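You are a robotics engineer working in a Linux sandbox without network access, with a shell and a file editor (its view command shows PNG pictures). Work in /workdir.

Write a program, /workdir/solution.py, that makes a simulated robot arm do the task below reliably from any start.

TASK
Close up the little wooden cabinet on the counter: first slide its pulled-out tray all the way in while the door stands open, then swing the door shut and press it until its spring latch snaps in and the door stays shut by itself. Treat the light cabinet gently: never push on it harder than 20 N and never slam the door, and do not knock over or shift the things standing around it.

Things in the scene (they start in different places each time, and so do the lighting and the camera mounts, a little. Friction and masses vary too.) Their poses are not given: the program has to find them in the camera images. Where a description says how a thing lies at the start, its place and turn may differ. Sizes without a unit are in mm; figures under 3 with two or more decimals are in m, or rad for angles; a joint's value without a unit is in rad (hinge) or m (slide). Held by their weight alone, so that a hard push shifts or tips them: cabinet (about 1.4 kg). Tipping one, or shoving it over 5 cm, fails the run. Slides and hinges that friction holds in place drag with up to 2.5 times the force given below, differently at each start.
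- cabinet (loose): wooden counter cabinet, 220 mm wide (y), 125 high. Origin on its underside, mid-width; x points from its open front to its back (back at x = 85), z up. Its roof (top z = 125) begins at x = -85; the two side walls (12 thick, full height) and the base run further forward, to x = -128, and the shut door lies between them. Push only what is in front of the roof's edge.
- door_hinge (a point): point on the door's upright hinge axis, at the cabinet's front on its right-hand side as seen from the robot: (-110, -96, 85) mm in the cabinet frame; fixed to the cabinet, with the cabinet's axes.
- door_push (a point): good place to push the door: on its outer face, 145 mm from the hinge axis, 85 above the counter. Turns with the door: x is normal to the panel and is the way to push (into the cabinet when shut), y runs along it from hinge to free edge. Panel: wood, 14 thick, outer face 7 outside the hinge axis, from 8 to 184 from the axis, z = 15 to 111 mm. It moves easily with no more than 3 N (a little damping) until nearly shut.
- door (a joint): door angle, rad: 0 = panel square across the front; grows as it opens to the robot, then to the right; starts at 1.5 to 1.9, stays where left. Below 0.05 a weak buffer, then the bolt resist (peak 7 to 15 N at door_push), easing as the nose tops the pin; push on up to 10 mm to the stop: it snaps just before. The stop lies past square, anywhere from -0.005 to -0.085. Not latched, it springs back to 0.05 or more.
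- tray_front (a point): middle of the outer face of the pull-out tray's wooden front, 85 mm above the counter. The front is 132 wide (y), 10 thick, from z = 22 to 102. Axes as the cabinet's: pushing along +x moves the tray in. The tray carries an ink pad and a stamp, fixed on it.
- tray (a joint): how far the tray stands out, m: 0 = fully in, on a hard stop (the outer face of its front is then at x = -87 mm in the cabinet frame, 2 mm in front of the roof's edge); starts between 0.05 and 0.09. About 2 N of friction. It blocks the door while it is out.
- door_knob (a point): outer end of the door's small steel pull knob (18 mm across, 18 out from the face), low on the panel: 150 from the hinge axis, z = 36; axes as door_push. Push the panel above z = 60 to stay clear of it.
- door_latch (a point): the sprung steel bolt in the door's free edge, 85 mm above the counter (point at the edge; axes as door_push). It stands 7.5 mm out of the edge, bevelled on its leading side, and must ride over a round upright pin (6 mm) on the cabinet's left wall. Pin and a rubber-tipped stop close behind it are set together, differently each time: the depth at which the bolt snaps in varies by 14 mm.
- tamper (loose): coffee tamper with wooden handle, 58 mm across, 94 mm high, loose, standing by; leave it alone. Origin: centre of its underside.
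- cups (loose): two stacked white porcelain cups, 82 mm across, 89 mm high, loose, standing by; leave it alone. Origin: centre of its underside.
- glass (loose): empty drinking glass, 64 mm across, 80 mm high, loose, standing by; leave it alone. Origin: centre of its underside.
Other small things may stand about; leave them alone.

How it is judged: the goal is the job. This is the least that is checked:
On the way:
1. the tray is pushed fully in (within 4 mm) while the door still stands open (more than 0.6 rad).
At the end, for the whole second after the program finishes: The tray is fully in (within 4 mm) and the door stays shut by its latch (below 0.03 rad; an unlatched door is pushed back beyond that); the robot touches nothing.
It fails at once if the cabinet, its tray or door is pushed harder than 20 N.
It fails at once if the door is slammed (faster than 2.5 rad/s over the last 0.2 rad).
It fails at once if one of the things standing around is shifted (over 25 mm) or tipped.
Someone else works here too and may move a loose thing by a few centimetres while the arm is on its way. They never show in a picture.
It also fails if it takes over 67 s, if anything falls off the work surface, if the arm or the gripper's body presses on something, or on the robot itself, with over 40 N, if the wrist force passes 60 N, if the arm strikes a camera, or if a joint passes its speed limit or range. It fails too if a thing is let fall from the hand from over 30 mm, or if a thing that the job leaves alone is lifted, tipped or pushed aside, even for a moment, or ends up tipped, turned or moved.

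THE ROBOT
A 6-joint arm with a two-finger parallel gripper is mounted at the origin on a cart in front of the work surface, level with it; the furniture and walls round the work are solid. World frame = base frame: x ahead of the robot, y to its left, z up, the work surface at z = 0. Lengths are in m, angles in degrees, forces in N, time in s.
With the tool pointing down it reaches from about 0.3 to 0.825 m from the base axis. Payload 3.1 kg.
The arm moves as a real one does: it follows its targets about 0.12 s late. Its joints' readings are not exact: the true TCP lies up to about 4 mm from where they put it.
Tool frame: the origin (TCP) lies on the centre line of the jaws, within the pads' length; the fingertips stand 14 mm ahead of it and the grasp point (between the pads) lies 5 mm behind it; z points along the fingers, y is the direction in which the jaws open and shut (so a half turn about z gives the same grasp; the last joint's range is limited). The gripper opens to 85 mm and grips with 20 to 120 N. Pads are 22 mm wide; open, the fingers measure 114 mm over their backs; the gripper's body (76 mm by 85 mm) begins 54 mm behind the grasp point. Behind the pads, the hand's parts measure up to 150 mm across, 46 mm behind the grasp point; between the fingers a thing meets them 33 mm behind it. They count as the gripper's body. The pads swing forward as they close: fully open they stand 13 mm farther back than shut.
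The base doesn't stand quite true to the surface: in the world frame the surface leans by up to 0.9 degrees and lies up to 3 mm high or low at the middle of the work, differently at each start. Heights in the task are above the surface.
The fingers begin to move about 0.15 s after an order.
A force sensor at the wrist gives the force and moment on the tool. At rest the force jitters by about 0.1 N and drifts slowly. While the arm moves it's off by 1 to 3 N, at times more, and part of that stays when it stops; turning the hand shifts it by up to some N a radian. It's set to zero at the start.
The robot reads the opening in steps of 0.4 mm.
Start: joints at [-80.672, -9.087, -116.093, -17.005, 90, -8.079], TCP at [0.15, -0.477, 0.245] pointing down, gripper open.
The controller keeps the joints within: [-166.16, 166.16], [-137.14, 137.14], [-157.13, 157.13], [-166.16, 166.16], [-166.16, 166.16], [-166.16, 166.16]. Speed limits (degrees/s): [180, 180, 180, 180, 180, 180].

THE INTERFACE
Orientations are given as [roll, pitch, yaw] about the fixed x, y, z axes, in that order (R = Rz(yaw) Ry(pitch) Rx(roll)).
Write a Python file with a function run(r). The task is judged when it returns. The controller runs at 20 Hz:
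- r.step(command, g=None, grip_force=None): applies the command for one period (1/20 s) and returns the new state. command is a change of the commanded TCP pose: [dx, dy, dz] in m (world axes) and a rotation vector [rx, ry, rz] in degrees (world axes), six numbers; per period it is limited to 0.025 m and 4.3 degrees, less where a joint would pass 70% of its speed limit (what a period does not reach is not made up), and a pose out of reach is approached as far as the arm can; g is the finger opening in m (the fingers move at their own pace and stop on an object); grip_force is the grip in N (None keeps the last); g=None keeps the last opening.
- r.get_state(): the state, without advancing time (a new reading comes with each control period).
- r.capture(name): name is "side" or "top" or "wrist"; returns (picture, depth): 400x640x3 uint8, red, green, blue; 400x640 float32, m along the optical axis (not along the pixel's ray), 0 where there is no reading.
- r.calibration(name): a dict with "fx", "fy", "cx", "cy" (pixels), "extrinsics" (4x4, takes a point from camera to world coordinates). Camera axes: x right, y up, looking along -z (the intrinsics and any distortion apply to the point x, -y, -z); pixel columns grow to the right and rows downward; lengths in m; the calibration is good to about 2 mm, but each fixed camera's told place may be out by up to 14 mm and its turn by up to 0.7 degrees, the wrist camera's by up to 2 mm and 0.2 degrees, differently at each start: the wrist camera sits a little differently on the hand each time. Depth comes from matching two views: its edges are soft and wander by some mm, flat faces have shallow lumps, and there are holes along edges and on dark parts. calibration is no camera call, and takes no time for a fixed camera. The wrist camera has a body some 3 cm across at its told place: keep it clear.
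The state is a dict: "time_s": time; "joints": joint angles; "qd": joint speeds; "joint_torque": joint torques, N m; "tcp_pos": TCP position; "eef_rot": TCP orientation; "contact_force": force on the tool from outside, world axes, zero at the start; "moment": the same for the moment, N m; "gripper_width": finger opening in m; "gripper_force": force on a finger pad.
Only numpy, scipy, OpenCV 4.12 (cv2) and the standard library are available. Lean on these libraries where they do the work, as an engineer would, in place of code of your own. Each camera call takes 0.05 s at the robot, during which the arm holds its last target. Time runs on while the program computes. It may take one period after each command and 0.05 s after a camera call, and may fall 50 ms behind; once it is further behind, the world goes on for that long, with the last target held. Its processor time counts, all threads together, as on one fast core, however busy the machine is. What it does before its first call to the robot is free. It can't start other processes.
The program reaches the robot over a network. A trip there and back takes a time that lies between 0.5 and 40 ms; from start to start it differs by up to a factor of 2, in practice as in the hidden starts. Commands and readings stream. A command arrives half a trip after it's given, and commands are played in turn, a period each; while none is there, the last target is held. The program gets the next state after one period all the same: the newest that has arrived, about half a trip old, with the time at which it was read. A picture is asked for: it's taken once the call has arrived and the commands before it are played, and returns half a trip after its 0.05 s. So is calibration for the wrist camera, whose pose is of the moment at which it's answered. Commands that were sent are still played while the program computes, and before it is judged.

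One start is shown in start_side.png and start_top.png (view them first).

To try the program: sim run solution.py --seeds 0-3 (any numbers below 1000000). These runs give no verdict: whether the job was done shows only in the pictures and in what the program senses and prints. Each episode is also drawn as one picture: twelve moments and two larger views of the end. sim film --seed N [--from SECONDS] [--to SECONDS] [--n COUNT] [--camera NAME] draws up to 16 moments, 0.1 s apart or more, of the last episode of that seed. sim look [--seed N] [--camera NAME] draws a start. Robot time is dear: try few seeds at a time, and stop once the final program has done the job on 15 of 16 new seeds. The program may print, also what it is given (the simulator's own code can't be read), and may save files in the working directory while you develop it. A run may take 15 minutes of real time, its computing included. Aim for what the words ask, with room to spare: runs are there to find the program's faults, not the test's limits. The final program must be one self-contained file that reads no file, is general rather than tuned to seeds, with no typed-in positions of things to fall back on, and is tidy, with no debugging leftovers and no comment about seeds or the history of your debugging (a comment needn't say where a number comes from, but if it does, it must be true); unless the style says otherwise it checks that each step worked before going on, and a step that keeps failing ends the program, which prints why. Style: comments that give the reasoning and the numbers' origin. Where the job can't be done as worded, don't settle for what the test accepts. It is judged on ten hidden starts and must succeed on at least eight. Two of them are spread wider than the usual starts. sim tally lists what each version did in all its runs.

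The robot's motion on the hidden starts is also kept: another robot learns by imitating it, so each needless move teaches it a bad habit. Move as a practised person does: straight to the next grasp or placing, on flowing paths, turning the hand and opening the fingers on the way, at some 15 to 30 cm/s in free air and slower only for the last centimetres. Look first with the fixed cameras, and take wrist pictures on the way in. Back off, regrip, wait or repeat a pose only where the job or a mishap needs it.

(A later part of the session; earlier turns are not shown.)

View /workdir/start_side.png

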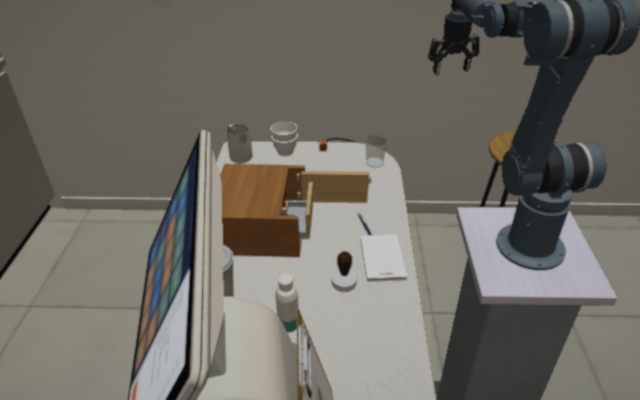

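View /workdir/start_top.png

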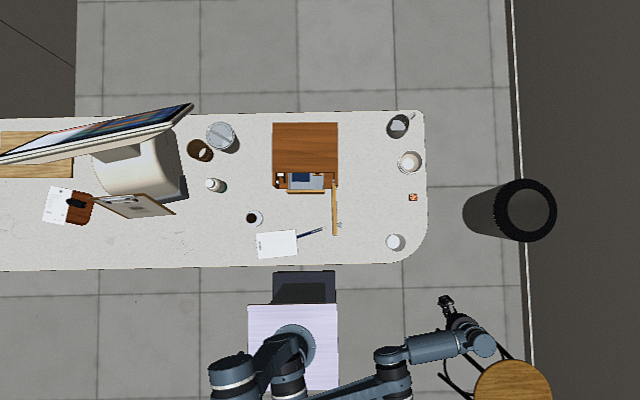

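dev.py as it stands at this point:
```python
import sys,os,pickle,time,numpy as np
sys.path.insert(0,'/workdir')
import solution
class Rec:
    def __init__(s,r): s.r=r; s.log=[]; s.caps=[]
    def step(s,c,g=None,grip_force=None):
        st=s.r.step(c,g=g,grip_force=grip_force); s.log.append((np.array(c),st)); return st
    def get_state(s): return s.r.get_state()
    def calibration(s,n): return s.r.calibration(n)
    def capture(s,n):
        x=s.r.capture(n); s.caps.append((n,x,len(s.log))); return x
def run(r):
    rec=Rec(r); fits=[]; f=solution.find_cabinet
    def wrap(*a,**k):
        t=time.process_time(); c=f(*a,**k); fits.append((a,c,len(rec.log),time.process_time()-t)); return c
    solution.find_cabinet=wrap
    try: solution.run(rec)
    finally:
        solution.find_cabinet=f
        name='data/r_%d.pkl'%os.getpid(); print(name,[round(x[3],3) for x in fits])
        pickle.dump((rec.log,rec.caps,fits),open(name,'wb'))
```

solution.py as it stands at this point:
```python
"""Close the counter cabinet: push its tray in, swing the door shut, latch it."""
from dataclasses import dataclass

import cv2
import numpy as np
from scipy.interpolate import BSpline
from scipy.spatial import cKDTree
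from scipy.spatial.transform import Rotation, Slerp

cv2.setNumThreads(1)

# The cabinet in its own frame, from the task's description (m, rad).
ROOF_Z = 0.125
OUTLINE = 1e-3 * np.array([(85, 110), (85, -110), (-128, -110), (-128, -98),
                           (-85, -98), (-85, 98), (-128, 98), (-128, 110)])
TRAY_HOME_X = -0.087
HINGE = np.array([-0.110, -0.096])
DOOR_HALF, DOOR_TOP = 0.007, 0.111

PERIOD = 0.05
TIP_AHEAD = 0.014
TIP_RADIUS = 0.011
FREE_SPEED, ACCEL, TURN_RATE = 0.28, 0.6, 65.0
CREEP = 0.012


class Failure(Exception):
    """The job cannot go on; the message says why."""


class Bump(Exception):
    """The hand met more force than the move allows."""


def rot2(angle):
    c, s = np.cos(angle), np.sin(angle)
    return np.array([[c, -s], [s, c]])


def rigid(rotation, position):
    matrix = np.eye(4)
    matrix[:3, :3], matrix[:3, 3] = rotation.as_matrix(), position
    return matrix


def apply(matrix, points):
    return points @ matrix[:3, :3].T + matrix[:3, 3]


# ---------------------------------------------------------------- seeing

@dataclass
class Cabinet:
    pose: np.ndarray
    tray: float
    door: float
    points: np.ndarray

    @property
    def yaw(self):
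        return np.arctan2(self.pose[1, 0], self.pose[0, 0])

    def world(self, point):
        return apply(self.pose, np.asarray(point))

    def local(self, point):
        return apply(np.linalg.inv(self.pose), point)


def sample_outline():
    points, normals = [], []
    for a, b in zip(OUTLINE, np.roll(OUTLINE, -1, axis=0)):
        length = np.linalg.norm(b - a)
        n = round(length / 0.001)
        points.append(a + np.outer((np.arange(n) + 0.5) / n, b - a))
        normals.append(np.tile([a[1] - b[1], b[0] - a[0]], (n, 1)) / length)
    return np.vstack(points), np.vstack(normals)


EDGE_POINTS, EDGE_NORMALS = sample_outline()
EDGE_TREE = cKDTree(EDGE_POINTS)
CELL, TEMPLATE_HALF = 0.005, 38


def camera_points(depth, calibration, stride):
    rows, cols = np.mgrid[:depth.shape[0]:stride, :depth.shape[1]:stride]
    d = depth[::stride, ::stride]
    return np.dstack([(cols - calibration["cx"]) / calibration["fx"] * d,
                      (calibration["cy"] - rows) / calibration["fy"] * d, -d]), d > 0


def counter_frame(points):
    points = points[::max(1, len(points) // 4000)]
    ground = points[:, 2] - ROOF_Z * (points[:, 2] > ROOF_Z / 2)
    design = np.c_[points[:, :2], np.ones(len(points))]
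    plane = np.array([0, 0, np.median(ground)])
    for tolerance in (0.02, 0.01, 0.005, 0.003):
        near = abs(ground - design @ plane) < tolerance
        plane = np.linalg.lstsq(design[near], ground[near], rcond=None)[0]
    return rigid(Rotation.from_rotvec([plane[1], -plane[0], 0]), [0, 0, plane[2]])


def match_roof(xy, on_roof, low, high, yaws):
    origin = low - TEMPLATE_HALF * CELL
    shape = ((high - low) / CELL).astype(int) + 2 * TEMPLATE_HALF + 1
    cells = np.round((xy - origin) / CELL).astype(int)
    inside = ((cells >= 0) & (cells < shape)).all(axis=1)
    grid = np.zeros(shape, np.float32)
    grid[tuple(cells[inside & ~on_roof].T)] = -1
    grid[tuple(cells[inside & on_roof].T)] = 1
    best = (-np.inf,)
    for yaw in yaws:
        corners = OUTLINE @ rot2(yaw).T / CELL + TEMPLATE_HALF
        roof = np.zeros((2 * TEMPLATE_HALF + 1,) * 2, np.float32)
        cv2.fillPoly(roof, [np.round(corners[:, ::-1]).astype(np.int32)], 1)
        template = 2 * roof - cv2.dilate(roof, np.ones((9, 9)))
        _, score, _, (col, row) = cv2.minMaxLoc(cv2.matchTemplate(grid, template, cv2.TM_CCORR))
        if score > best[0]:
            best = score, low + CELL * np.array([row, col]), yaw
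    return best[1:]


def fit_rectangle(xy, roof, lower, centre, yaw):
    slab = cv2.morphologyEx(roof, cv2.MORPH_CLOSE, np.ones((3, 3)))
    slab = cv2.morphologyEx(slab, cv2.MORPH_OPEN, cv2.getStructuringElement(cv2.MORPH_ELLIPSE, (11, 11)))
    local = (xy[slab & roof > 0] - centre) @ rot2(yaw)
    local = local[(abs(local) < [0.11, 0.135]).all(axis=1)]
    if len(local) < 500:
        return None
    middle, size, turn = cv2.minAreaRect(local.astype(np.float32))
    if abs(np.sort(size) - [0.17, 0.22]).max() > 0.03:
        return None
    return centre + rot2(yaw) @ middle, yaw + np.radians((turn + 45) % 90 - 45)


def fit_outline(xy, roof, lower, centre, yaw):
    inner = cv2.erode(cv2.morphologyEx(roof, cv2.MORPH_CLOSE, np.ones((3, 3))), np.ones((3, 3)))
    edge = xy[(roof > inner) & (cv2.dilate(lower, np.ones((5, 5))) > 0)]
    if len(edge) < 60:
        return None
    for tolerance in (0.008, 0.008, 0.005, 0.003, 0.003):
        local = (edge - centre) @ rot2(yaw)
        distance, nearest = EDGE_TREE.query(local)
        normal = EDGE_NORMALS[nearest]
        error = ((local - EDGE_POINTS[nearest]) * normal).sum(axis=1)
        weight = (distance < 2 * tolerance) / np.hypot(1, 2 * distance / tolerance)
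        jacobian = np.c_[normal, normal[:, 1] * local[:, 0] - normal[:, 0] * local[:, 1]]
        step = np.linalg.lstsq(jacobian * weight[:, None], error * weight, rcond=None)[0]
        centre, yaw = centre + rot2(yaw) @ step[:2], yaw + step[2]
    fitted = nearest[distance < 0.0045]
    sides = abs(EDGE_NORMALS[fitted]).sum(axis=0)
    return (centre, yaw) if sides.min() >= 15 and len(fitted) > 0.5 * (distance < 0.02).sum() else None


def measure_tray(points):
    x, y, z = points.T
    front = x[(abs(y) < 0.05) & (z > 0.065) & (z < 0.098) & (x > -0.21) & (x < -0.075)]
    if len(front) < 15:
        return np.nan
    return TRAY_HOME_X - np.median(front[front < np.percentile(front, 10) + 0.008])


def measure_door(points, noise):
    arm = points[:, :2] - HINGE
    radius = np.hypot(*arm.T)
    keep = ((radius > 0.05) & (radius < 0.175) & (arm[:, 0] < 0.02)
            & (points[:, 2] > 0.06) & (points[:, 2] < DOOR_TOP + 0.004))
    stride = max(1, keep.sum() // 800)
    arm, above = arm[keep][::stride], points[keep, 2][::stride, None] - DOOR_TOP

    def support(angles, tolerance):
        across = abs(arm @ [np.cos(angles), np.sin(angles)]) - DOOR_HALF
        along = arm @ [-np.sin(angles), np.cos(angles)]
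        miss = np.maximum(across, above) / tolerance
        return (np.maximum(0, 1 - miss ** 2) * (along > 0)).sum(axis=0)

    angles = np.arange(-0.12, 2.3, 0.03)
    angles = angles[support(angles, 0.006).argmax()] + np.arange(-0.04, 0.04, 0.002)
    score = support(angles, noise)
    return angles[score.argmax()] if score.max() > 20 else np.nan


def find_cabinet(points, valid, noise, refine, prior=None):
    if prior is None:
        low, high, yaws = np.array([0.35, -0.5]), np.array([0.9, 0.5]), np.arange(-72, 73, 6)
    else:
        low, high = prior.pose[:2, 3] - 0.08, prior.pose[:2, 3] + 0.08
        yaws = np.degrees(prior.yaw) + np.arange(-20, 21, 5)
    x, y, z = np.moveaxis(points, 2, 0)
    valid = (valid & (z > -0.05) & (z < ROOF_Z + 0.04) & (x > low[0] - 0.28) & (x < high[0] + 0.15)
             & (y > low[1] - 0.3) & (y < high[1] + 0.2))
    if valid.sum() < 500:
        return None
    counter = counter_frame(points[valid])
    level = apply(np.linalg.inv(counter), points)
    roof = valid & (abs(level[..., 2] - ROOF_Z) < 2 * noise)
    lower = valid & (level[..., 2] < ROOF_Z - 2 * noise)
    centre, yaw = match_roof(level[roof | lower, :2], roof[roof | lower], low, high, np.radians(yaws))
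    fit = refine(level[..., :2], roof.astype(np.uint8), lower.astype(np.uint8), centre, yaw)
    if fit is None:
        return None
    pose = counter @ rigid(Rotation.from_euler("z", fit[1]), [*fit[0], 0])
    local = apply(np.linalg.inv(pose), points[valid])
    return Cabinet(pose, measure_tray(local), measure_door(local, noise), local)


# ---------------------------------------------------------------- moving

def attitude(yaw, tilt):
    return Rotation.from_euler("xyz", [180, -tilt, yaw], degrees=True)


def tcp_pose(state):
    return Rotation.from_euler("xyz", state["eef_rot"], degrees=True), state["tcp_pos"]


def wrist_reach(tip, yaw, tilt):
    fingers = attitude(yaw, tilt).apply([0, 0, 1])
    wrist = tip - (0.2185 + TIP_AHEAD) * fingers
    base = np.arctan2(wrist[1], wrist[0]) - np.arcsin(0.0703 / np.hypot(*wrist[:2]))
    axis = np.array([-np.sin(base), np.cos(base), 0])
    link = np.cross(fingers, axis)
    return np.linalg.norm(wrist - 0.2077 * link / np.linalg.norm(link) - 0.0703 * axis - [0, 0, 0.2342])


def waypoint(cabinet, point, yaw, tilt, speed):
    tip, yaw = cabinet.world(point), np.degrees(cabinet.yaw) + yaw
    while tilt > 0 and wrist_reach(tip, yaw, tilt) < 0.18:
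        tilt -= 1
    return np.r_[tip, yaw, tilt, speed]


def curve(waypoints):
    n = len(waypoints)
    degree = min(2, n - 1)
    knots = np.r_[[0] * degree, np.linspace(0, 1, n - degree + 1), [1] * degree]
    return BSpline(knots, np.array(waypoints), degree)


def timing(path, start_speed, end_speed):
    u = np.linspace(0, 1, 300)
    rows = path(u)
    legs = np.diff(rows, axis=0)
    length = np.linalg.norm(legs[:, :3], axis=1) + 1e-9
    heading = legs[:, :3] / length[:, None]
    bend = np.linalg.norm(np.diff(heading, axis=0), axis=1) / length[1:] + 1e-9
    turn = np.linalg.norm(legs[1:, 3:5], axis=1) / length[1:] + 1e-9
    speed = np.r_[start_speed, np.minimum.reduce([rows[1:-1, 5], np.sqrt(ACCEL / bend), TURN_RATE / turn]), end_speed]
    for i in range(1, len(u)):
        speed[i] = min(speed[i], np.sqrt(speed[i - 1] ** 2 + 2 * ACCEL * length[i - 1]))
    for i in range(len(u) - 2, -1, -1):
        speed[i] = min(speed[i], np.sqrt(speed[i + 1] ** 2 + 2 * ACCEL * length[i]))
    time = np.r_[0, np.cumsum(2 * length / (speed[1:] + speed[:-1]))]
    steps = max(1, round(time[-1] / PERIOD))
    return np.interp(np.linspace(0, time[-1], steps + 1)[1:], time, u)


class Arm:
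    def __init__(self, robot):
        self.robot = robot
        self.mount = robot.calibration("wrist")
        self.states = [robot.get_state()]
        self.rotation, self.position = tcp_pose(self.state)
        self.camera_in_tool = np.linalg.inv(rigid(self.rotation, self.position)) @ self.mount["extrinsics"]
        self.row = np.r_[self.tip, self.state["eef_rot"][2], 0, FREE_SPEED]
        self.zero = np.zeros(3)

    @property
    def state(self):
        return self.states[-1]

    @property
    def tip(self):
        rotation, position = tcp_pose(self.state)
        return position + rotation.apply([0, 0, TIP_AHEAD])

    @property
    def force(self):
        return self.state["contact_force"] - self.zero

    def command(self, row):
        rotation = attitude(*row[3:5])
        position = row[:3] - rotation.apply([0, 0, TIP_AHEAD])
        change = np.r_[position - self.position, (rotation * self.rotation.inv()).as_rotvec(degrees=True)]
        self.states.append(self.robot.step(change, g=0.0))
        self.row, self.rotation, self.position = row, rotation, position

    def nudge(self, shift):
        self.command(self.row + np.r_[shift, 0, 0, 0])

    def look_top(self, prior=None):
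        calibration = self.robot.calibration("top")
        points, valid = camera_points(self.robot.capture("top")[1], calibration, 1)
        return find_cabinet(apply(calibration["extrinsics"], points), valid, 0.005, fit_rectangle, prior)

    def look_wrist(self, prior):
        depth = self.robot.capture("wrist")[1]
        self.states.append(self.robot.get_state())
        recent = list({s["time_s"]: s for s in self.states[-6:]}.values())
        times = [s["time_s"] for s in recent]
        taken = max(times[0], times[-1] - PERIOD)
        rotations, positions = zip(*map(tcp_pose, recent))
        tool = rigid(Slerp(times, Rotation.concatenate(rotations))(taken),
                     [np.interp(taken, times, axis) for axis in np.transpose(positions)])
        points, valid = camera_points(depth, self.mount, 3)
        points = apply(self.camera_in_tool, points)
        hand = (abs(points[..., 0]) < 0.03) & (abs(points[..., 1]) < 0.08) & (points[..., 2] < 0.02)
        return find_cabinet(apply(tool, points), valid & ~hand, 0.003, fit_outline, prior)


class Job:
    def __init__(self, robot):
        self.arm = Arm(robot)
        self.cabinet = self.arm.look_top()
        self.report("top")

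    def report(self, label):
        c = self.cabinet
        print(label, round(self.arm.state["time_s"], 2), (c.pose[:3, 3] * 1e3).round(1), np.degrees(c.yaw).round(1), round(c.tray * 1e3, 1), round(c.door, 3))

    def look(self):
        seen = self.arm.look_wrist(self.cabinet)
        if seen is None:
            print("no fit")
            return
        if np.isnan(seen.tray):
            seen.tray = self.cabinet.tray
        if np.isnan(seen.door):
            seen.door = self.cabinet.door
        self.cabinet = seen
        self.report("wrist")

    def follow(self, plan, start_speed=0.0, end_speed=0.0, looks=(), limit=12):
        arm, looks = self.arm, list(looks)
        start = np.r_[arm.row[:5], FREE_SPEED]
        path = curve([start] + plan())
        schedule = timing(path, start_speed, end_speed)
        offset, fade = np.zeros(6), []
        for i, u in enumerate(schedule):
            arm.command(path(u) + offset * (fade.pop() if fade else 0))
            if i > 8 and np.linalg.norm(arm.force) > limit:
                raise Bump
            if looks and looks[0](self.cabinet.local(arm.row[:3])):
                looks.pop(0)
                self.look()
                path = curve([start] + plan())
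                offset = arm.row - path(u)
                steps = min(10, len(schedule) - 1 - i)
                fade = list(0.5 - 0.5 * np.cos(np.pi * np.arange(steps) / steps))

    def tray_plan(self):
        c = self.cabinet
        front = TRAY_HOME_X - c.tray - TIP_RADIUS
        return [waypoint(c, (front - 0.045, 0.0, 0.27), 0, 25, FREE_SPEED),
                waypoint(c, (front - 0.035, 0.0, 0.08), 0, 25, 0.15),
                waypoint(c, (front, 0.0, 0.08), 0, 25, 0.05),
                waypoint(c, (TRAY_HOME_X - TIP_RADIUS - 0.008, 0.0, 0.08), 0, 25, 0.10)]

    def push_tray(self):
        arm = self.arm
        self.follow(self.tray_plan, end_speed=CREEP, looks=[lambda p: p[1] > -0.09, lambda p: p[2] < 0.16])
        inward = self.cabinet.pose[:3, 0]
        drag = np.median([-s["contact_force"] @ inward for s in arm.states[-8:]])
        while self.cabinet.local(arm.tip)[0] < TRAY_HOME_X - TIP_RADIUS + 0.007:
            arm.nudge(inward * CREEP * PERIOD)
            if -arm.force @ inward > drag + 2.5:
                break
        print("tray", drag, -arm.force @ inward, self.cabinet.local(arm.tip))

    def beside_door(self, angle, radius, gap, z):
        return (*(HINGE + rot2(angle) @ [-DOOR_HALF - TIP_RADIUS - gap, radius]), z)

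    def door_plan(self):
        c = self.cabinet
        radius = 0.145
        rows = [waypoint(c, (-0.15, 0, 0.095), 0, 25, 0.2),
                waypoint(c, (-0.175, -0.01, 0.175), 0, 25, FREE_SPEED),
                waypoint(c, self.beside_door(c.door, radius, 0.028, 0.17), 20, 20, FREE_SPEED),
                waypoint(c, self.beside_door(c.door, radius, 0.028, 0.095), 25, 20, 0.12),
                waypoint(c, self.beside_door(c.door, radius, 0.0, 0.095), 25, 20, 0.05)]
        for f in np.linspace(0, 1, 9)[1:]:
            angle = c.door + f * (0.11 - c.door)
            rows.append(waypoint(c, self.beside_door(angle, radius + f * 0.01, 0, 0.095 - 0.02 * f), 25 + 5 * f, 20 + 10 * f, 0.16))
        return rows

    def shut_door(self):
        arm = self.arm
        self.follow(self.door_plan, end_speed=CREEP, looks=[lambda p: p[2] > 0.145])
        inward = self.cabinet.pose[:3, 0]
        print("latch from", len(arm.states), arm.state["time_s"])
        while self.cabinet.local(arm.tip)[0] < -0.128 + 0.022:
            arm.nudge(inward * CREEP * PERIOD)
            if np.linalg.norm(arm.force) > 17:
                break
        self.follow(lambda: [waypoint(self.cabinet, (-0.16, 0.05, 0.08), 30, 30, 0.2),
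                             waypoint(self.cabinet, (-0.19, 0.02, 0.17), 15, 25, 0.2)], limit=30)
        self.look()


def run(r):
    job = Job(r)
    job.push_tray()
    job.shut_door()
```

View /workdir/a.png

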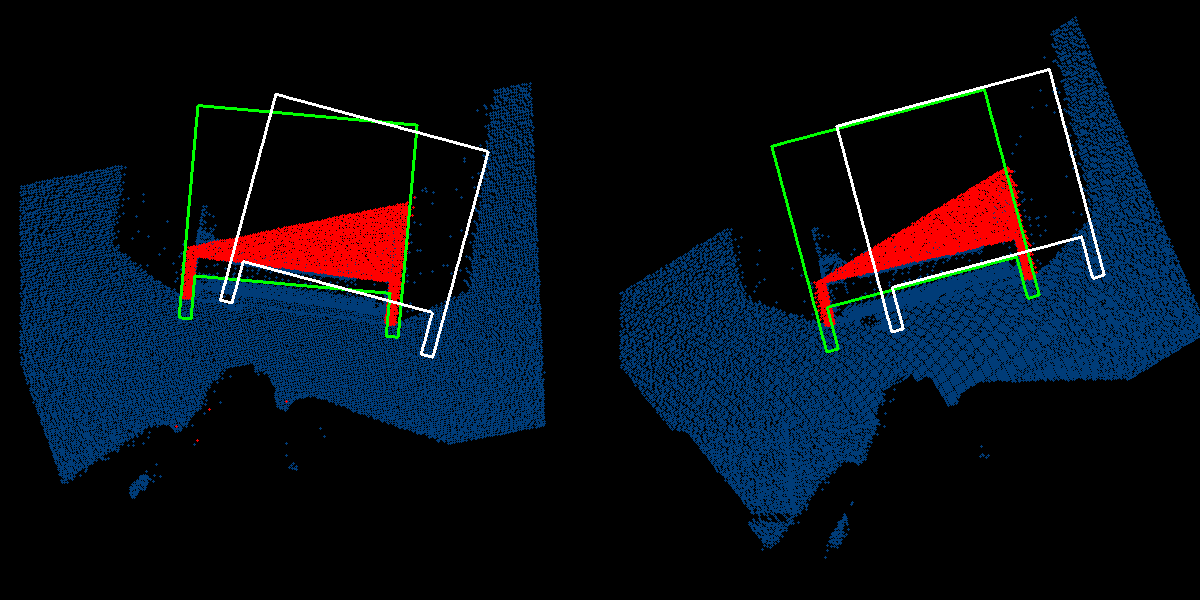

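```bash
cd /workdir; cat > solution.py <<'E'
"""Close the counter cabinet: push its tray in, swing the door shut, latch it.

Everything is pushed with the tips of the shut fingers. The top camera finds the
cabinet roughly; wrist pictures taken on the move fix it to about a millimetre and
check each step. The tray's stop and the latch are felt with the wrist force sensor.

Units are m, s and N. Door angles are in rad, the hand's yaw and tilt in degrees.
"""
from dataclasses import dataclass

import cv2
import numpy as np
from scipy.interpolate import BSpline
from scipy.spatial import cKDTree
from scipy.spatial.transform import Rotation, Slerp

cv2.setNumThreads(1)  # all threads' time is charged, so more of them gain nothing

# The cabinet in its own frame, from the task's description.
ROOF_Z = 0.125
OUTLINE = 1e-3 * np.array([(85, 110), (85, -110), (-128, -110), (-128, -98),  # roof and
                           (-85, -98), (-85, 98), (-128, 98), (-128, 110)])   # wall tops
TRAY_HOME_X = -0.087
HINGE = np.array([-0.110, -0.096])
DOOR_HALF, DOOR_TOP = 0.007, 0.111  # half the panel's thickness; its upper edge
DOOR_OPEN = 0.6                     # the tray must go in while the door is wider than this
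DEEPEST_STOP = -0.085

# What passes as done, as the wrist camera reads it.
TRAY_IN = 0.0025       # 4 mm are allowed
DOOR_LATCHED = 0.03    # an unlatched door springs back to 0.05 or more

# The hand. "Tip" is the middle of the fingertips' end, 14 mm ahead of the TCP.
TIP_AHEAD = 0.014
TIP_REACH = 0.009      # from the tip to the face it touches: half a 22 mm pad, tilted

# Pace.
PERIOD = 0.05
FREE_SPEED, ACCEL, TURN_RATE = 0.28, 0.6, 65.0  # the controller allows 86 degrees/s
TRIES = 3
LAST_START = 52.0      # a further try takes under 15 s of the 67 s allowed

# Tray push: centred, well below the front's top edge (z = 102), and tilted so that
# the finger links clear the roof's edge by about 1 cm.
TRAY_Z, TRAY_TILT = 0.082, 25
TRAY_CREEP = 0.005     # the stop is hard: arm and stop together give about 13 N/mm

# Door push. The tip comes down behind the open door above the height of the glass
# (80) and cups (89) yet 15 mm below the door's top. It ends near the free edge,
# where the latch takes 14% less force than at 145 mm, with the hand turned and
# leaning away from the left wall so that the finger links clear it.
LANDING_GAP = 0.026
LANDING = dict(z=0.096, yaw=25, tilt=15)
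LATCHING = dict(z=0.090, yaw=33, tilt=33)
LATCH_RADIUS = 0.168
LATCH_FROM = 0.075     # the buffer starts at 0.05; this leaves 4 mm for position error


class Failure(Exception):
    """The job cannot go on; the message says why."""


class Mishap(Exception):
    """A step went wrong in a way that another try may put right."""


def rot2(angle):
    c, s = np.cos(angle), np.sin(angle)
    return np.array([[c, -s], [s, c]])


def rigid(rotation, position):
    matrix = np.eye(4)
    matrix[:3, :3], matrix[:3, 3] = rotation.as_matrix(), position
    return matrix


def apply(matrix, points):
    return points @ matrix[:3, :3].T + matrix[:3, 3]


# ------------------------------------------------------------------------- seeing

@dataclass
class Cabinet:
    pose: np.ndarray    # cabinet frame to world
    tray: float         # how far the tray stands out; nan if not seen
    door: float         # door angle; nan if not seen
    points: np.ndarray  # all that the picture showed, in the cabinet frame

    @property
    def yaw(self):
        return np.arctan2(self.pose[1, 0], self.pose[0, 0])

    @property
    def axes(self):
        return self.pose[:3, :3]

    def world(self, point):
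        return apply(self.pose, np.asarray(point))

    def local(self, point):
        return (point - self.pose[:3, 3]) @ self.axes


def sample_outline():
    """Points every millimetre along OUTLINE, and their normals."""
    points, normals = [], []
    for a, b in zip(OUTLINE, np.roll(OUTLINE, -1, axis=0)):
        length = np.linalg.norm(b - a)
        n = round(length / 0.001)
        points.append(a + np.outer((np.arange(n) + 0.5) / n, b - a))
        normals.append(np.tile([a[1] - b[1], b[0] - a[0]], (n, 1)) / length)
    return np.vstack(points), np.vstack(normals)


EDGE_POINTS, EDGE_NORMALS = sample_outline()
EDGE_TREE = cKDTree(EDGE_POINTS)


def camera_points(depth, calibration, stride):
    """Every stride-th pixel as a point in the camera frame, and which have a reading."""
    rows, cols = np.mgrid[:depth.shape[0]:stride, :depth.shape[1]:stride]
    d = depth[::stride, ::stride]
    return np.dstack([(cols - calibration["cx"]) / calibration["fx"] * d,
                      (calibration["cy"] - rows) / calibration["fy"] * d, -d]), d > 0


def counter_frame(points):
    """A frame lying in the counter's plane, fitted to counter and roof together."""
    points = points[::max(1, len(points) // 4000)]
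    ground = points[:, 2] - ROOF_Z * (points[:, 2] > ROOF_Z / 2)
    design = np.c_[points[:, :2], np.ones(len(points))]
    plane = np.array([0, 0, np.median(ground)])
    for tolerance in (0.02, 0.01, 0.005, 0.003):  # ever more clutter drops out
        near = abs(ground - design @ plane) < tolerance
        plane = np.linalg.lstsq(design[near], ground[near], rcond=None)[0]
    return rigid(Rotation.from_rotvec([plane[1], -plane[0], 0]), [0, 0, plane[2]])


def match_roof(xy, on_roof, low, high, yaws):
    """The centre (between low and high) and yaw at which OUTLINE covers most roof and
    least else. xy is where each pixel's ray crosses the roof's height."""
    cell, half = 0.005, 36  # the template's half-width holds the outline at any yaw
    shape = ((high - low) / cell).astype(int) + 2 * half + 1
    cells = np.round((xy - low) / cell).astype(int) + half
    inside = ((cells >= 0) & (cells < shape)).all(axis=1)
    grid = np.zeros(shape, np.float32)  # cells out of view count neither way
    grid[tuple(cells[inside & ~on_roof].T)] = -1
    grid[tuple(cells[inside & on_roof].T)] = 1
    matches = []
    for yaw in yaws:
        corners = OUTLINE @ rot2(yaw).T / cell + half
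        template = np.zeros((2 * half + 1, 2 * half + 1), np.float32)
        cv2.fillPoly(template, [np.round(corners[:, ::-1]).astype(np.int32)], 1)
        _, score, _, (col, row) = cv2.minMaxLoc(cv2.matchTemplate(grid, template, cv2.TM_CCORR))
        matches.append((score, row, col, yaw))
    _, row, col, yaw = max(matches)
    return low + cell * np.array([row, col]), yaw


def fit_rectangle(xy, roof, lower, centre, yaw):
    """Refine a match in the top picture. Its soft edges shrink the roof by some 6 mm
    all round and blur the thin walls, so only the roof's slab is used."""
    slab = cv2.morphologyEx(roof, cv2.MORPH_CLOSE, np.ones((3, 3)))
    slab = cv2.morphologyEx(slab, cv2.MORPH_OPEN, cv2.getStructuringElement(cv2.MORPH_ELLIPSE, (11, 11)))
    local = (xy[(slab & roof) > 0] - centre) @ rot2(yaw)
    local = local[(abs(local) < [0.11, 0.135]).all(axis=1)]
    if len(local) < 500:
        return None
    middle, size, turn = cv2.minAreaRect(local.astype(np.float32))
    if abs(np.sort(size) - [0.17, 0.22]).max() > 0.03:
        return None
    return centre + rot2(yaw) @ middle, yaw + np.radians((turn + 45) % 90 - 45)


def fit_outline(xy, roof, lower, centre, yaw):
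    """Refine a match in a wrist picture, which shows only part of the roof: pull
    OUTLINE onto the roof's visible rim by weighted point-to-line least squares."""
    inner = cv2.erode(cv2.morphologyEx(roof, cv2.MORPH_CLOSE, np.ones((3, 3))), np.ones((3, 3)))
    rim = xy[(roof > inner) & (cv2.dilate(lower, np.ones((5, 5))) > 0)]
    if len(rim) < 60:
        return None
    for tolerance in (0.008, 0.008, 0.005, 0.003, 0.003):
        local = (rim - centre) @ rot2(yaw)
        distance, nearest = EDGE_TREE.query(local)
        normal = EDGE_NORMALS[nearest]
        error = ((local - EDGE_POINTS[nearest]) * normal).sum(axis=1)
        weight = (distance < 2 * tolerance) / np.hypot(1, 2 * distance / tolerance)
        jacobian = np.c_[normal, normal[:, 1] * local[:, 0] - normal[:, 0] * local[:, 1]]
        step = np.linalg.lstsq(jacobian * weight[:, None], error * weight, rcond=None)[0]
        centre, yaw = centre + rot2(yaw) @ step[:2], yaw + step[2]
    # Trust it if most of the rim lies on the outline, along both of its directions.
    fitted = nearest[distance < 0.004]
    if len(fitted) < 0.7 * (distance < 0.02).sum() or abs(EDGE_NORMALS[fitted]).sum(axis=0).min() < 15:
        return None
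    return centre, yaw


def measure_tray(points):
    """How far the tray stands out: its face is the foremost thing at that height."""
    x, y, z = points.T
    front = x[(abs(y) < 0.05) & (z > 0.065) & (z < 0.098) & (x > -0.21) & (x < -0.075)]
    if len(front) < 15:
        return np.nan
    return TRAY_HOME_X - np.median(front[front < np.percentile(front, 10) + 0.008])


def measure_door(points, noise):
    """The angle at which most points lie on the panel's faces and top (above the knob)."""
    offset = points[:, :2] - HINGE
    radius = np.hypot(*offset.T)
    keep = ((radius > 0.05) & (radius < 0.175) & (offset[:, 0] < 0.02)
            & (points[:, 2] > 0.06) & (points[:, 2] < DOOR_TOP + 0.004))
    stride = max(1, keep.sum() // 800)
    offset, above = offset[keep][::stride], points[keep, 2][::stride, None] - DOOR_TOP

    def support(angles, tolerance):
        across = abs(offset @ [np.cos(angles), np.sin(angles)]) - DOOR_HALF
        along = offset @ [-np.sin(angles), np.cos(angles)]
        miss = np.maximum(across, above) / tolerance
        return (np.maximum(0, 1 - miss ** 2) * (along > 0)).sum(axis=0)

    angles = np.arange(-0.12, 2.3, 0.03)
    angles = angles[support(angles, 0.006).argmax()] + np.arange(-0.05, 0.05, 0.002)
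    score = support(angles, noise)
    return angles[score.argmax()] if score.max() > 20 else np.nan


def find_cabinet(points, valid, eye, noise, refine, prior):
    """The cabinet in a picture's world points, seen from eye; None if it does not fit."""
    if prior is None:  # anywhere within the arm's reach, its front towards the robot
        low, high, yaws = np.array([0.35, -0.5]), np.array([0.9, 0.5]), np.arange(-72, 73, 6)
    else:              # room for the top camera's error and for someone moving it
        low, high = prior.pose[:2, 3] - 0.08, prior.pose[:2, 3] + 0.08
        yaws = np.degrees(prior.yaw) + np.arange(-20, 21, 5)
    x, y, z = np.moveaxis(points, 2, 0)
    valid = (valid & (z > -0.05) & (z < ROOF_Z + 0.04) & (x > low[0] - 0.28) & (x < high[0] + 0.15)
             & (y > low[1] - 0.3) & (y < high[1] + 0.2))
    if valid.sum() < 500:
        return None
    counter = counter_frame(points[valid])
    level, eye = apply(np.linalg.inv(counter), points), apply(np.linalg.inv(counter), eye)
    roof = valid & (abs(level[..., 2] - ROOF_Z) < 2 * noise)
    lower = valid & (level[..., 2] < ROOF_Z - 2 * noise)
    rays = level[roof | lower] - eye
    crossings = eye[:2] + rays[:, :2] * (ROOF_Z - eye[2]) / rays[:, 2:]
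    centre, yaw = match_roof(crossings, roof[roof | lower], low, high, np.radians(yaws))
    fit = refine(level[..., :2], roof.astype(np.uint8), lower.astype(np.uint8), centre, yaw)
    if fit is None:
        return None
    pose = counter @ rigid(Rotation.from_euler("z", fit[1]), [*fit[0], 0])
    local = apply(np.linalg.inv(pose), points[valid])
    door = measure_door(local, noise)
    tray = np.nan if door < DOOR_OPEN else measure_tray(local)  # a closing door hides it
    return Cabinet(pose, tray, door, local)


# ------------------------------------------------------------------------- moving
# A waypoint is a row: tip x, y, z in the world, hand yaw, hand tilt, top speed.

def attitude(yaw, tilt):
    """Fingers pointing down, swung by tilt towards the heading yaw; camera on top."""
    return Rotation.from_euler("xyz", [180, -tilt, yaw], degrees=True)


def tcp_pose(state):
    return Rotation.from_euler("xyz", state["eef_rot"], degrees=True), state["tcp_pos"]


def tip_of(state):
    rotation, position = tcp_pose(state)
    return position + rotation.apply([0, 0, TIP_AHEAD])


def elbow_is_free(tip, yaw, tilt):
    """Whether the elbow stays within 150 of its 157 degrees, which holds while the fourth
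    joint is 0.18 m from the shoulder. The lengths were fitted to joint and TCP readings."""
    hand, wrist_link, sideways, shoulder = 0.2185, 0.2077, 0.0703, [0, 0, 0.2342]
    fingers = attitude(yaw, tilt).apply([0, 0, 1])
    wrist = tip - (hand + TIP_AHEAD) * fingers
    base = np.arctan2(wrist[1], wrist[0]) - np.arcsin(sideways / np.hypot(*wrist[:2]))
    axis = np.array([-np.sin(base), np.cos(base), 0])
    link = np.cross(fingers, axis)
    fourth = wrist - wrist_link * link / np.linalg.norm(link) - sideways * axis
    return np.linalg.norm(fourth - shoulder) > 0.18


def waypoint(cabinet, point, yaw, tilt, speed):
    """A row from a point and yaw in the cabinet frame. Tilting draws the wrist
    towards the base, so close to the robot the hand stands more upright."""
    tip, yaw = cabinet.world(point), np.degrees(cabinet.yaw) + yaw
    while tilt > -10 and not elbow_is_free(tip, yaw, tilt):
        tilt -= 2
    return np.r_[tip, yaw, tilt, speed]


def curve(waypoints):
    """A path over 0..1 from the first waypoint to the last that rounds the corners between."""
    degree = min(2, len(waypoints) - 1)
    knots = np.r_[[0] * degree, np.linspace(0, 1, len(waypoints) - degree + 1), [1] * degree]
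    return BSpline(knots, np.array(waypoints), degree)


def timing(path, end_speed):
    """The path's parameter for each period, keeping to speed, turn rate and acceleration."""
    u = np.linspace(0, 1, 200)
    rows = path(u)
    legs = np.diff(rows, axis=0)
    length = np.linalg.norm(legs[:, :3], axis=1) + 1e-9
    bend = np.linalg.norm(np.diff(legs[:, :3] / length[:, None], axis=0), axis=1) / length[1:] + 1e-9
    turn = np.linalg.norm(legs[1:, 3:5], axis=1) / length[1:] + 1e-9
    speed = np.r_[0, np.minimum.reduce([rows[1:-1, 5], np.sqrt(ACCEL / bend), TURN_RATE / turn]), end_speed]
    for i in range(len(length)):
        speed[i + 1] = min(speed[i + 1], np.sqrt(speed[i] ** 2 + 2 * ACCEL * length[i]))
    for i in reversed(range(len(length))):
        speed[i] = min(speed[i], np.sqrt(speed[i + 1] ** 2 + 2 * ACCEL * length[i]))
    time = np.r_[0, np.cumsum(2 * length / (speed[1:] + speed[:-1]))]
    steps = max(1, round(time[-1] / PERIOD))
    return np.interp(np.linspace(0, time[-1], steps + 1)[1:], time, u)


class Arm:
    """The robot: commands as waypoint rows, force readings and pictures."""

    def __init__(self, robot):
        self.robot = robot
        self.wrist_camera = robot.calibration("wrist")
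        self.states = [robot.get_state()]
        self.rotation, self.position = tcp_pose(self.state)  # the last commanded pose
        self.camera_in_tool = np.linalg.inv(rigid(*tcp_pose(self.state))) @ self.wrist_camera["extrinsics"]
        self.row = np.r_[self.tip, self.state["eef_rot"][2], 0, FREE_SPEED]
        self.zero = np.zeros(3)

    @property
    def state(self):
        return self.states[-1]

    @property
    def tip(self):
        return tip_of(self.state)

    def force(self, readings=1):
        return np.median([s["contact_force"] for s in self.states[-readings:]], axis=0) - self.zero

    def tare(self):
        """Turning the hand shifts the force sensor's zero; call this in free air."""
        self.zero = self.zero + self.force(9)

    def command(self, row):
        rotation = attitude(*row[3:5])
        position = row[:3] - rotation.apply([0, 0, TIP_AHEAD])
        change = np.r_[position - self.position, (rotation * self.rotation.inv()).as_rotvec(degrees=True)]
        self.states.append(self.robot.step(change, g=0.0))
        self.row, self.rotation, self.position = row, rotation, position

    def nudge(self, shift):
        self.command(self.row + np.r_[shift, 0, 0, 0])

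    def take_up_offset(self, axes):
        """The arm settles a few mm off its target. While it creeps along the first of
        axes, what shows along the other two is that offset: book it for later moves."""
        offset = axes[:, 1:] @ ((self.tip - self.row[:3]) @ axes[:, 1:])
        self.position = self.position + offset
        self.row = self.row + np.r_[offset, 0, 0, 0]

    def look_top(self, prior):
        calibration = self.robot.calibration("top")
        camera = calibration["extrinsics"]
        points, valid = camera_points(self.robot.capture("top")[1], calibration, 1)
        return find_cabinet(apply(camera, points), valid, camera[:3, 3], 0.005, fit_rectangle, prior)

    def look_wrist(self, prior):
        depth = self.robot.capture("wrist")[1]
        self.states.append(self.robot.get_state())
        # The arm is moving, and the picture dates from the start of the call's 0.05 s.
        recent = {s["time_s"]: tcp_pose(s) for s in self.states[-6:]}
        times, (rotations, positions) = list(recent), zip(*recent.values())
        taken = max(times[0], times[-1] - PERIOD)
        tool = rigid(Slerp(times, Rotation.concatenate(rotations))(taken),
                     [np.interp(taken, times, axis) for axis in np.transpose(positions)])
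        points, valid = camera_points(depth, self.wrist_camera, 3)
        points = apply(self.camera_in_tool, points)
        hand = (abs(points[..., 0]) < 0.03) & (abs(points[..., 1]) < 0.08) & (points[..., 2] < 0.02)
        eye = apply(tool, self.camera_in_tool[:3, 3])
        return find_cabinet(apply(tool, points), valid & ~hand, eye, 0.003, fit_outline, prior)


# ------------------------------------------------------------------------- the job

def beside_door(angle, radius, gap):
    """Where the tip stands (x, y in the cabinet frame) when it is gap off the door's outer face."""
    return HINGE + rot2(angle) @ [-DOOR_HALF - TIP_REACH - gap, radius]


def landing_radius(view, door):
    """How far from the hinge to come down behind the door, clear of things standing there."""
    offset = view.points[:, :2] - HINGE
    behind = -offset @ [np.cos(door), np.sin(door)] > 0.022  # beyond the panel's blurred edge
    things = view.points[behind & (offset[:, 0] < -0.03) & (view.points[:, 2] > 0.055), :2]
    radii = np.array([0.145, 0.13, 0.16, 0.115, 0.10])  # best first: less radius takes more force
    if len(things) < 3:
        return radii[0]
    spots = [beside_door(door, radius, LANDING_GAP) for radius in radii]
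    room = cKDTree(things).query(spots, k=3)[0][:, -1]  # the third nearest: strays don't count
    return radii[np.minimum(room, 0.035).argmax()]      # 35 mm is twice the fingers' half-width


class Job:
    def __init__(self, robot):
        self.arm = Arm(robot)
        self.cabinet = self.survey = self.arm.look_top(None) or self.arm.look_top(None)
        if self.cabinet is None or np.isnan([self.cabinet.tray, self.cabinet.door]).any():
            raise Failure("the top camera does not show the cabinet with its tray and open door")
        self.seen_close = False

    def look(self):
        """Update the cabinet from a wrist picture; returns what that picture showed."""
        seen, last = self.arm.look_wrist(self.cabinet), self.cabinet
        self.seen_close = seen is not None
        if seen:
            self.cabinet = Cabinet(seen.pose, last.tray if np.isnan(seen.tray) else seen.tray,
                                   last.door if np.isnan(seen.door) else seen.door, seen.points)
        return seen

    def follow(self, plan, events=(), end_speed=0.0):
        """Move along the waypoints that plan() gives. Each event is (test, action): the action
        runs once when the test holds for the tip's target in the cabinet frame. If it has
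        changed what is known of the cabinet, the path eases over to the new plan."""
        arm, events = self.arm, list(events)
        start = np.r_[arm.row[:5], FREE_SPEED]
        path = curve([start] + plan())
        schedule = timing(path, end_speed)
        offset, fade = np.zeros(6), []
        for i, u in enumerate(schedule):
            arm.command(path(u) + offset * (fade.pop() if fade else 0))
            # Tray and door drag with less than this. The first readings may still show
            # the last push, and single ones jump as the arm speeds up.
            if i > 8 and np.linalg.norm(arm.force(3)) > 13:
                arm.nudge(arm.tip - arm.row[:3])
                raise Mishap("the hand ran into something")
            if events and events[0][0](self.cabinet.local(arm.row[:3])):
                known = self.cabinet
                events.pop(0)[1]()
                if self.cabinet is not known:
                    path = curve([start] + plan())
                    offset = arm.row - path(u)
                    steps = max(1, min(10, len(schedule) - 1 - i))
                    fade = list(0.5 - 0.5 * np.cos(np.pi * np.arange(steps) / steps))

    def let_go(self):
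        """The arm lags its target; stepping back at once keeps it from pressing on."""
        self.arm.nudge(-0.002 * self.cabinet.axes[:, 0])

    # ---- tray

    def tray_plan(self):
        """Over the door, down in front of the tray, and on until it is nearly home."""
        c = self.cabinet
        touch = TRAY_HOME_X - c.tray - TIP_REACH
        return [waypoint(c, (touch - 0.035, 0, 0.27), 0, TRAY_TILT, FREE_SPEED),
                waypoint(c, (touch - 0.035, 0, TRAY_Z), 0, TRAY_TILT, 0.15),
                waypoint(c, (touch - 0.005, 0, TRAY_Z), 0, TRAY_TILT, 0.05),
                waypoint(c, (max(touch, TRAY_HOME_X - TIP_REACH - 0.006), 0, TRAY_Z), 0, TRAY_TILT, 0.12)]

    def last_look_at_tray(self):
        self.arm.tare()
        if not (self.seen_close | bool(self.look())):
            raise Mishap("the wrist camera does not show the cabinet")

    def push_tray(self):
        arm = self.arm
        if self.cabinet.door < DOOR_OPEN:
            raise Failure("the tray is out but the door no longer stands open")
        # The first picture mends the top camera's error; the second, as late as the roof
        # is still in view, catches a cabinet that has been moved meanwhile.
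        above = [TRAY_HOME_X - self.cabinet.tray - 0.04, 0]
        self.follow(self.tray_plan, end_speed=0.02,
                    events=[(lambda p: np.hypot(*(p[:2] - above)) < 0.07 and p[2] > 0.16, self.look),
                            (lambda p: p[2] < 0.165, self.last_look_at_tray)])
        c = self.cabinet
        inward, home = c.axes[:, 0], TRAY_HOME_X - TIP_REACH
        for _ in range(60):
            short = home - c.local(arm.tip)[0]
            # Home may lie 2 mm either way (the wrist camera's mount), so creep from 4 mm out.
            arm.nudge(inward * PERIOD * (0.015 if short > 0.005 else TRAY_CREEP))
            push, drag = -arm.force() @ inward, -arm.force(9) @ inward
            if (short < 0.006 and push > max(drag, 1.5) + 1.5) or push > 10 or short < -0.005:
                break
        arm.take_up_offset(c.axes)
        self.let_go()

    # ---- door

    def door_plan(self, radius):
        """Up from the tray and over the door, down behind it, and round with it until nearly shut."""
        c = self.cabinet

        def at(angle, gap, speed, lift=0.0):
            shut = np.clip(1 - angle / max(c.door, 1.0), 0, 1)
            z, yaw, tilt = (LANDING[k] + shut * (LATCHING[k] - LANDING[k]) for k in ("z", "yaw", "tilt"))
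            spot = beside_door(angle, radius + shut * (LATCH_RADIUS - radius), gap)
            return waypoint(c, (*spot, z + lift), yaw, tilt, speed)

        angle = max(c.door, LATCH_FROM)
        rows = [at(angle, LANDING_GAP, FREE_SPEED, lift=0.075), at(angle, LANDING_GAP, 0.12), at(angle, 0.002, 0.05)]
        arc = np.linspace(angle, LATCH_FROM, 2 + int(angle / 0.2))[1:]
        return rows + [at(a, 0, 0.18) for a in arc]  # about 1.1 rad/s, and slowing to the end

    def off_tray(self):
        return [waypoint(self.cabinet, (-0.145, 0, 0.095), 0, TRAY_TILT, 0.2),
                waypoint(self.cabinet, (-0.165, 0, 0.18), 0, TRAY_TILT, FREE_SPEED)]

    def check_tray(self):
        seen = self.look()
        if not (seen and seen.tray < TRAY_IN):
            raise Mishap("the tray was not seen fully in")

    def swing_door(self, from_tray):
        # A fresh top picture, as the things behind the door may have been moved.
        self.survey = self.arm.look_top(self.cabinet) or self.survey
        radius = landing_radius(self.survey, self.cabinet.door)
        events = [(lambda p: p[2] < 0.125, self.arm.tare)]
        if from_tray:
            events.insert(0, (lambda p: p[2] > 0.15, self.check_tray))
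        self.follow(lambda: (self.off_tray() if from_tray else []) + self.door_plan(radius), events, 0.02)

    def press_latch(self):
        """Press the door over its bolt and on to the stop, by feel.

        The force rises to the bolt's peak, eases, and rises again at the stop. That peak
        can exceed the cabinet's grip on the counter (about 10 N), so the fingertips also
        drag downwards on the door, which holds the cabinet in place."""
        arm, c = self.arm, self.cabinet
        deepest = beside_door(DEEPEST_STOP, LATCH_RADIUS, 0)[0] + 0.005
        peak, peak_x, eased, sunk = 0.0, 0.0, False, 0.0
        slack_x = c.local(arm.tip)[0]
        for _ in range(round(8 / PERIOD)):
            force, x = arm.force() @ c.axes, c.local(arm.tip)[0]
            push, side, down = -force[0], force[1], force[2]
            total = np.linalg.norm(force)
            if not eased:
                if push > peak:
                    peak, peak_x = push, x
                # Eased means back near the buffer's 4 N; a sliding cabinet takes more.
                eased = peak > 4.5 and push < min(peak - 1.5, max(5.5, peak / 2))
            if push < 6:
                slack_x = x
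            at_stop = eased and x > peak_x + 0.004 and (push > 7 or x > peak_x + 0.013)
            sliding = x > slack_x + 0.009  # the bolt's hump is only about 4 mm long
            if at_stop or sliding or x > deepest or total > 18:
                break
            # Slow down as the force nears 18 N. With about 9 N/mm and 0.13 s of lag these
            # gains overshoot little. Downward drag takes what the push leaves of 16.5 N.
            forward = min(0.0005 * (18 - total), 0.008) if total > 2.5 else 0.012
            hold = min(0.9 * push, np.sqrt(max(0, 16.5 ** 2 - push ** 2)))
            sink = 0.0003 * (hold - down) if push > 3 and not eased else 0.0
            sink = min(sink, (0.008 - sunk) / PERIOD)
            sunk += sink * PERIOD
            arm.nudge(c.axes @ [forward, 0.0002 * side, -sink] * PERIOD)
        self.let_go()

    def withdraw(self):
        """Back off and rise to where the wrist camera sees roof, tray and door."""
        c, row = self.cabinet, self.arm.row
        x, y, z = c.local(row[:3])
        yaw = row[3] - np.degrees(c.yaw)
        back = x - 0.03 if z < 0.14 else x
        self.follow(lambda: [waypoint(c, (back, y, z + 0.02), yaw, row[4], 0.2),
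                             waypoint(c, (-0.16, 0.03, 0.19), yaw, row[4], FREE_SPEED)])
        return self.look()

    def close(self):
        tray_in = False
        for _ in range(TRIES):
            try:
                if not tray_in:
                    self.push_tray()
                self.swing_door(from_tray=not tray_in)
                self.press_latch()
                trouble = "the door was not seen latched"
            except Mishap as mishap:
                trouble = str(mishap)
            seen = self.withdraw()
            tray_in = self.cabinet.tray < TRAY_IN
            if tray_in and seen and seen.door < DOOR_LATCHED:
                print(f"Done: tray {1000 * self.cabinet.tray:.1f} mm out, door latched at {seen.door:.3f} rad.")
                return
            print(f"Try failed: {trouble}.")
            if self.arm.state["time_s"] > LAST_START:
                break
        raise Failure(trouble)


def run(r):
    try:
        Job(r).close()
    except (Failure, Mishap) as why:
        print(f"Giving up: {why}.")
E
cat > dev.py <<'E'
import sys,os,pickle,time,numpy as np
sys.path.insert(0,'/workdir')
import solution as S
class Rec:
    def __init__(s,r): s.r=r; s.log=[]; s.caps=[]
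    def step(s,c,g=None,grip_force=None):
        st=s.r.step(c,g=g,grip_force=grip_force); s.log.append((np.array(c),st)); return st
    def get_state(s): return s.r.get_state()
    def calibration(s,n): return s.r.calibration(n)
    def capture(s,n):
        x=s.r.capture(n); s.caps.append((n,x,len(s.log))); return x
def run(r):
    rec=Rec(r); fits=[]; marks=[]; f=S.find_cabinet
    def wrap(*a,**k):
        t=time.process_time(); c=f(*a,**k); fits.append((a,c,len(rec.log),time.process_time()-t))
        print(rec.caps[-1][0],len(rec.log),c and '%s yaw %.1f tray %.1f door %.3f'%((c.pose[:3,3]*1e3).round(1),np.degrees(c.yaw),c.tray*1e3,c.door)); return c
    S.find_cabinet=wrap
    def mk(n):
        o=getattr(S.Job,n)
        def g(self,*a,**k):
            i=len(rec.log)
            try: return o(self,*a,**k)
            finally:
                marks.append((n,i,len(rec.log),self.cabinet.pose,self.arm.zero))
                if n in('push_tray','press_latch'): print(' ',n,i,len(rec.log),'tip',(self.cabinet.local(self.arm.tip)*1e3).round(1),'zero',self.arm.zero.round(1),'maxF %.1f'%max(np.linalg.norm(s['contact_force']-self.arm.zero) for _,s in rec.log[i:]))
        setattr(S.Job,n,g)
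    for n in('push_tray','swing_door','press_latch','withdraw'): mk(n)
    lr=S.landing_radius
    def l2(*a): x=lr(*a); print('  radius',x); return x
    S.landing_radius=l2
    try: S.run(rec)
    finally:
        name='data/r_%d.pkl'%os.getpid(); print(name,'elbow',min(s['joints'][2] for _,s in rec.log).round(1),[round(x[3],3) for x in fits])
        pickle.dump((rec.log,rec.caps,fits,marks),open(name,'wb'))
E
cat > pl.py <<'E'
import sys,pickle,numpy as np,cv2,solution as S
ims=[]
for f in sys.argv[1:]:
    log,caps,fits,marks=pickle.load(open(f,'rb'))
    row=[]
    sel=[m for m in marks if m[0]=='push_tray'][:1]+[m for m in marks if m[0]=='press_latch'][:1]
    g=np.full((260,1500,3),255,'u1')
    for k in range(0,21,5): cv2.line(g,(0,220-10*k),(1500,220-10*k),(210,)*3)
    cv2.putText(g,f,(5,15),0,.5,(0,0,0))
    for n,i,j,pose,zero in sel:
        if n=='push_tray': i=j-45;x0=0
        else: x0=300
        seg=log[i:j+6];F=np.array([(s['contact_force']-zero)@pose[:3,:3] for _,s in seg]);X=np.array([(S.tip_of(s)-pose[:3,3])@pose[:3,:3] for _,s in seg])*1e3
        t=x0+np.arange(len(seg))*5
        for v,c in((-F[:,0],(0,0,255)),(F[:,1],(0,160,0)),(F[:,2],(255,0,0)),(np.linalg.norm(F,axis=1),(0,0,0))):
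            cv2.polylines(g,[np.c_[t,220-10*v].astype(np.int32)],False,c)
            if x0: cv2.polylines(g,[np.c_[1050+(X[:,0]+142)*12,220-10*v].astype(np.int32)],False,c)
        if x0:
            cv2.polylines(g,[np.c_[t,60-10*(X[:,2]-X[0,2])].astype(np.int32)],False,(200,0,200))
            for x in range(-140,-105,5): cv2.putText(g,str(x),(1035+(x+142)*12,255),0,.4,(0,0,0))
    ims.append(g)
cv2.imwrite('a.png',np.vstack(ims))
E
sim run dev.py --seeds 2-5
```

```text
seed 2: ran (14.36 s)
  peaks (forces smoothed over 0.04 s; joint_speed as a share of its limit): {'wrist_N': 11.71, 'joint_speed': 0.42}
  printed:
    top 0 [697.4 -87.8  13.9] yaw -4.6 tray 73.2 door 1.726
    wrist 39 [684.6 -94.6  -5.8] yaw -5.3 tray 79.0 door 1.746
    wrist 50 [685.  -94.7  -5.4] yaw -5.2 tray 79.1 door 1.742
      push_tray 0 107 tip [-94.5  -2.   83.5] zero [-0.2  0.4  0.5] maxF 9.9
    top 107 [696.5 -88.3  13.7] yaw -5.3 tray 13.8 door 1.748
      radius 0.145
    wrist 121 [685.1 -95.   -5.4] yaw -5.3 tray 0.2 door 1.740
      press_latch 185 235 tip [-121.3   69.7   89.3] zero [ 0.  -0.   0.8] maxF 11.7
    wrist 253 [686.9 -94.8  -5.5] yaw -5.4 tray nan door -0.006
    Done: tray 0.2 mm out, door latched at -0.006 rad.
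    data/r_1415.pkl elbow -150.3 [0.1, 0.02, 0.023, 0.044, 0.036, 0.036]
seed 3: ran (14.77 s)
  peaks (forces smoothed over 0.04 s; joint_speed as a share of its limit): {'wrist_N': 13.76, 'joint_speed': 0.39}
  printed:
    top 0 [ 635.2 -143.4    6.9] yaw 15.7 tray 60.4 door 1.510
    wrist 30 [ 635.9 -132.3   -6. ] yaw 14.7 tray 67.5 door 1.542
    wrist 41 [ 636.4 -132.3   -5.9] yaw 14.8 tray 67.6 door 1.540
      push_tray 0 95 tip [-95.4  -4.   87.4] zero [-0.2 -0.8  0.4] maxF 10.2
    top 95 [ 633.5 -144.1    6.9] yaw 13.7 tray 3.0 door 1.566
      radius 0.145
    wrist 109 [ 636.7 -132.3   -5.3] yaw 14.7 tray 0.0 door 1.546
      press_latch 168 243 tip [-118.2   70.5   88.1] zero [ 0.1 -0.  -0.2] maxF 14.2
    wrist 261 [ 637.8 -132.2   -5.8] yaw 14.5 tray nan door -0.026
    Done: tray 0.0 mm out, door latched at -0.026 rad.
    data/r_1414.pkl elbow -146.3 [0.099, 0.02, 0.036, 0.056, 0.032, 0.02]
seed 4: ran (14.16 s)
  peaks (forces smoothed over 0.04 s; joint_speed as a share of its limit): {'wrist_N': 12.68, 'joint_speed': 0.38}
  printed:
    top 0 [721.7 -16.5 -15.3] yaw 9.9 tray 61.0 door 1.782
    wrist 43 [729.  -27.7  -8.3] yaw 10.6 tray 65.7 door 1.742
    wrist 53 [730.6 -25.5  -7.4] yaw 10.6 tray 65.8 door 1.748
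      push_tray 0 93 tip [-97.3  -1.5  83.8] zero [0.4 0.2 0.5] maxF 11.9
    top 93 [721.  -17.6 -15.7] yaw 8.7 tray 11.1 door 1.814
      radius 0.145
    wrist 107 [730.4 -24.9  -6.8] yaw 10.6 tray 0.1 door 1.756
      press_latch 171 231 tip [-115.4   69.1   88.9] zero [-0.2 -0.2 -0.3] maxF 12.5
    wrist 249 [731.6 -24.5  -7. ] yaw 10.4 tray nan door -0.048
    Done: tray 0.1 mm out, door latched at -0.048 rad.
    data/r_1418.pkl elbow -139.9 [0.076, 0.034, 0.024, 0.04, 0.028, 0.024]
seed 5: ran (19.75 s)
  peaks (forces smoothed over 0.04 s; joint_speed as a share of its limit): {'wrist_N': 12.39, 'joint_speed': 0.43}
  printed:
    top 0 [720.4 -78.2  -7.5] yaw -5.4 tray 62.3 door 1.556
    wrist 41 [720.9 -81.1  -6.4] yaw -5.2 tray 65.7 door 1.530
    wrist 52 [720.8 -81.6  -6.3] yaw -5.2 tray 65.5 door 1.526
      push_tray 0 96 tip [-97.1  -3.7  86.9] zero [-0.1 -0.1  0.4] maxF 11.5
    top 96 [719.3 -77.7  -8.1] yaw -4.4 tray 1.5 door 1.518
      radius 0.145
    wrist 110 [721.3 -81.4  -5.6] yaw -5.1 tray 0.2 door 1.526
      press_latch 168 228 tip [-119.8   74.4   90. ] zero [-0.7 -0.7 -0.5] maxF 9.8
    wrist 246 [731.3 -80.8  -5.7] yaw -7.6 tray nan door 0.052
    Try failed: the door was not seen latched.
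    top 246 [726.  -79.7  -8.1] yaw -6.7 tray nan door 0.020
      radius 0.1
      press_latch 269 340 tip [-117.6   65.6   90. ] zero [-1.  -0.4 -0.8] maxF 12.6
    wrist 358 [735.4 -82.2  -5.8] yaw -8.6 tray nan door -0.022
    Done: tray 0.2 mm out, door latched at -0.022 rad.
    data/r_1417.pkl elbow -145.6 [0.08, 0.024, 0.036, 0.052, 0.024, 0.024, 0.044, 0.028]
seed 2 drawn, picture: /workdir/pics/film_15_2.png
seed 3 drawn, picture: /workdir/pics/film_15_3.png
seed 4 drawn, picture: /workdir/pics/film_15_4.png
seed 5 drawn, picture: /workdir/pics/film_15_5.png
4 run
```

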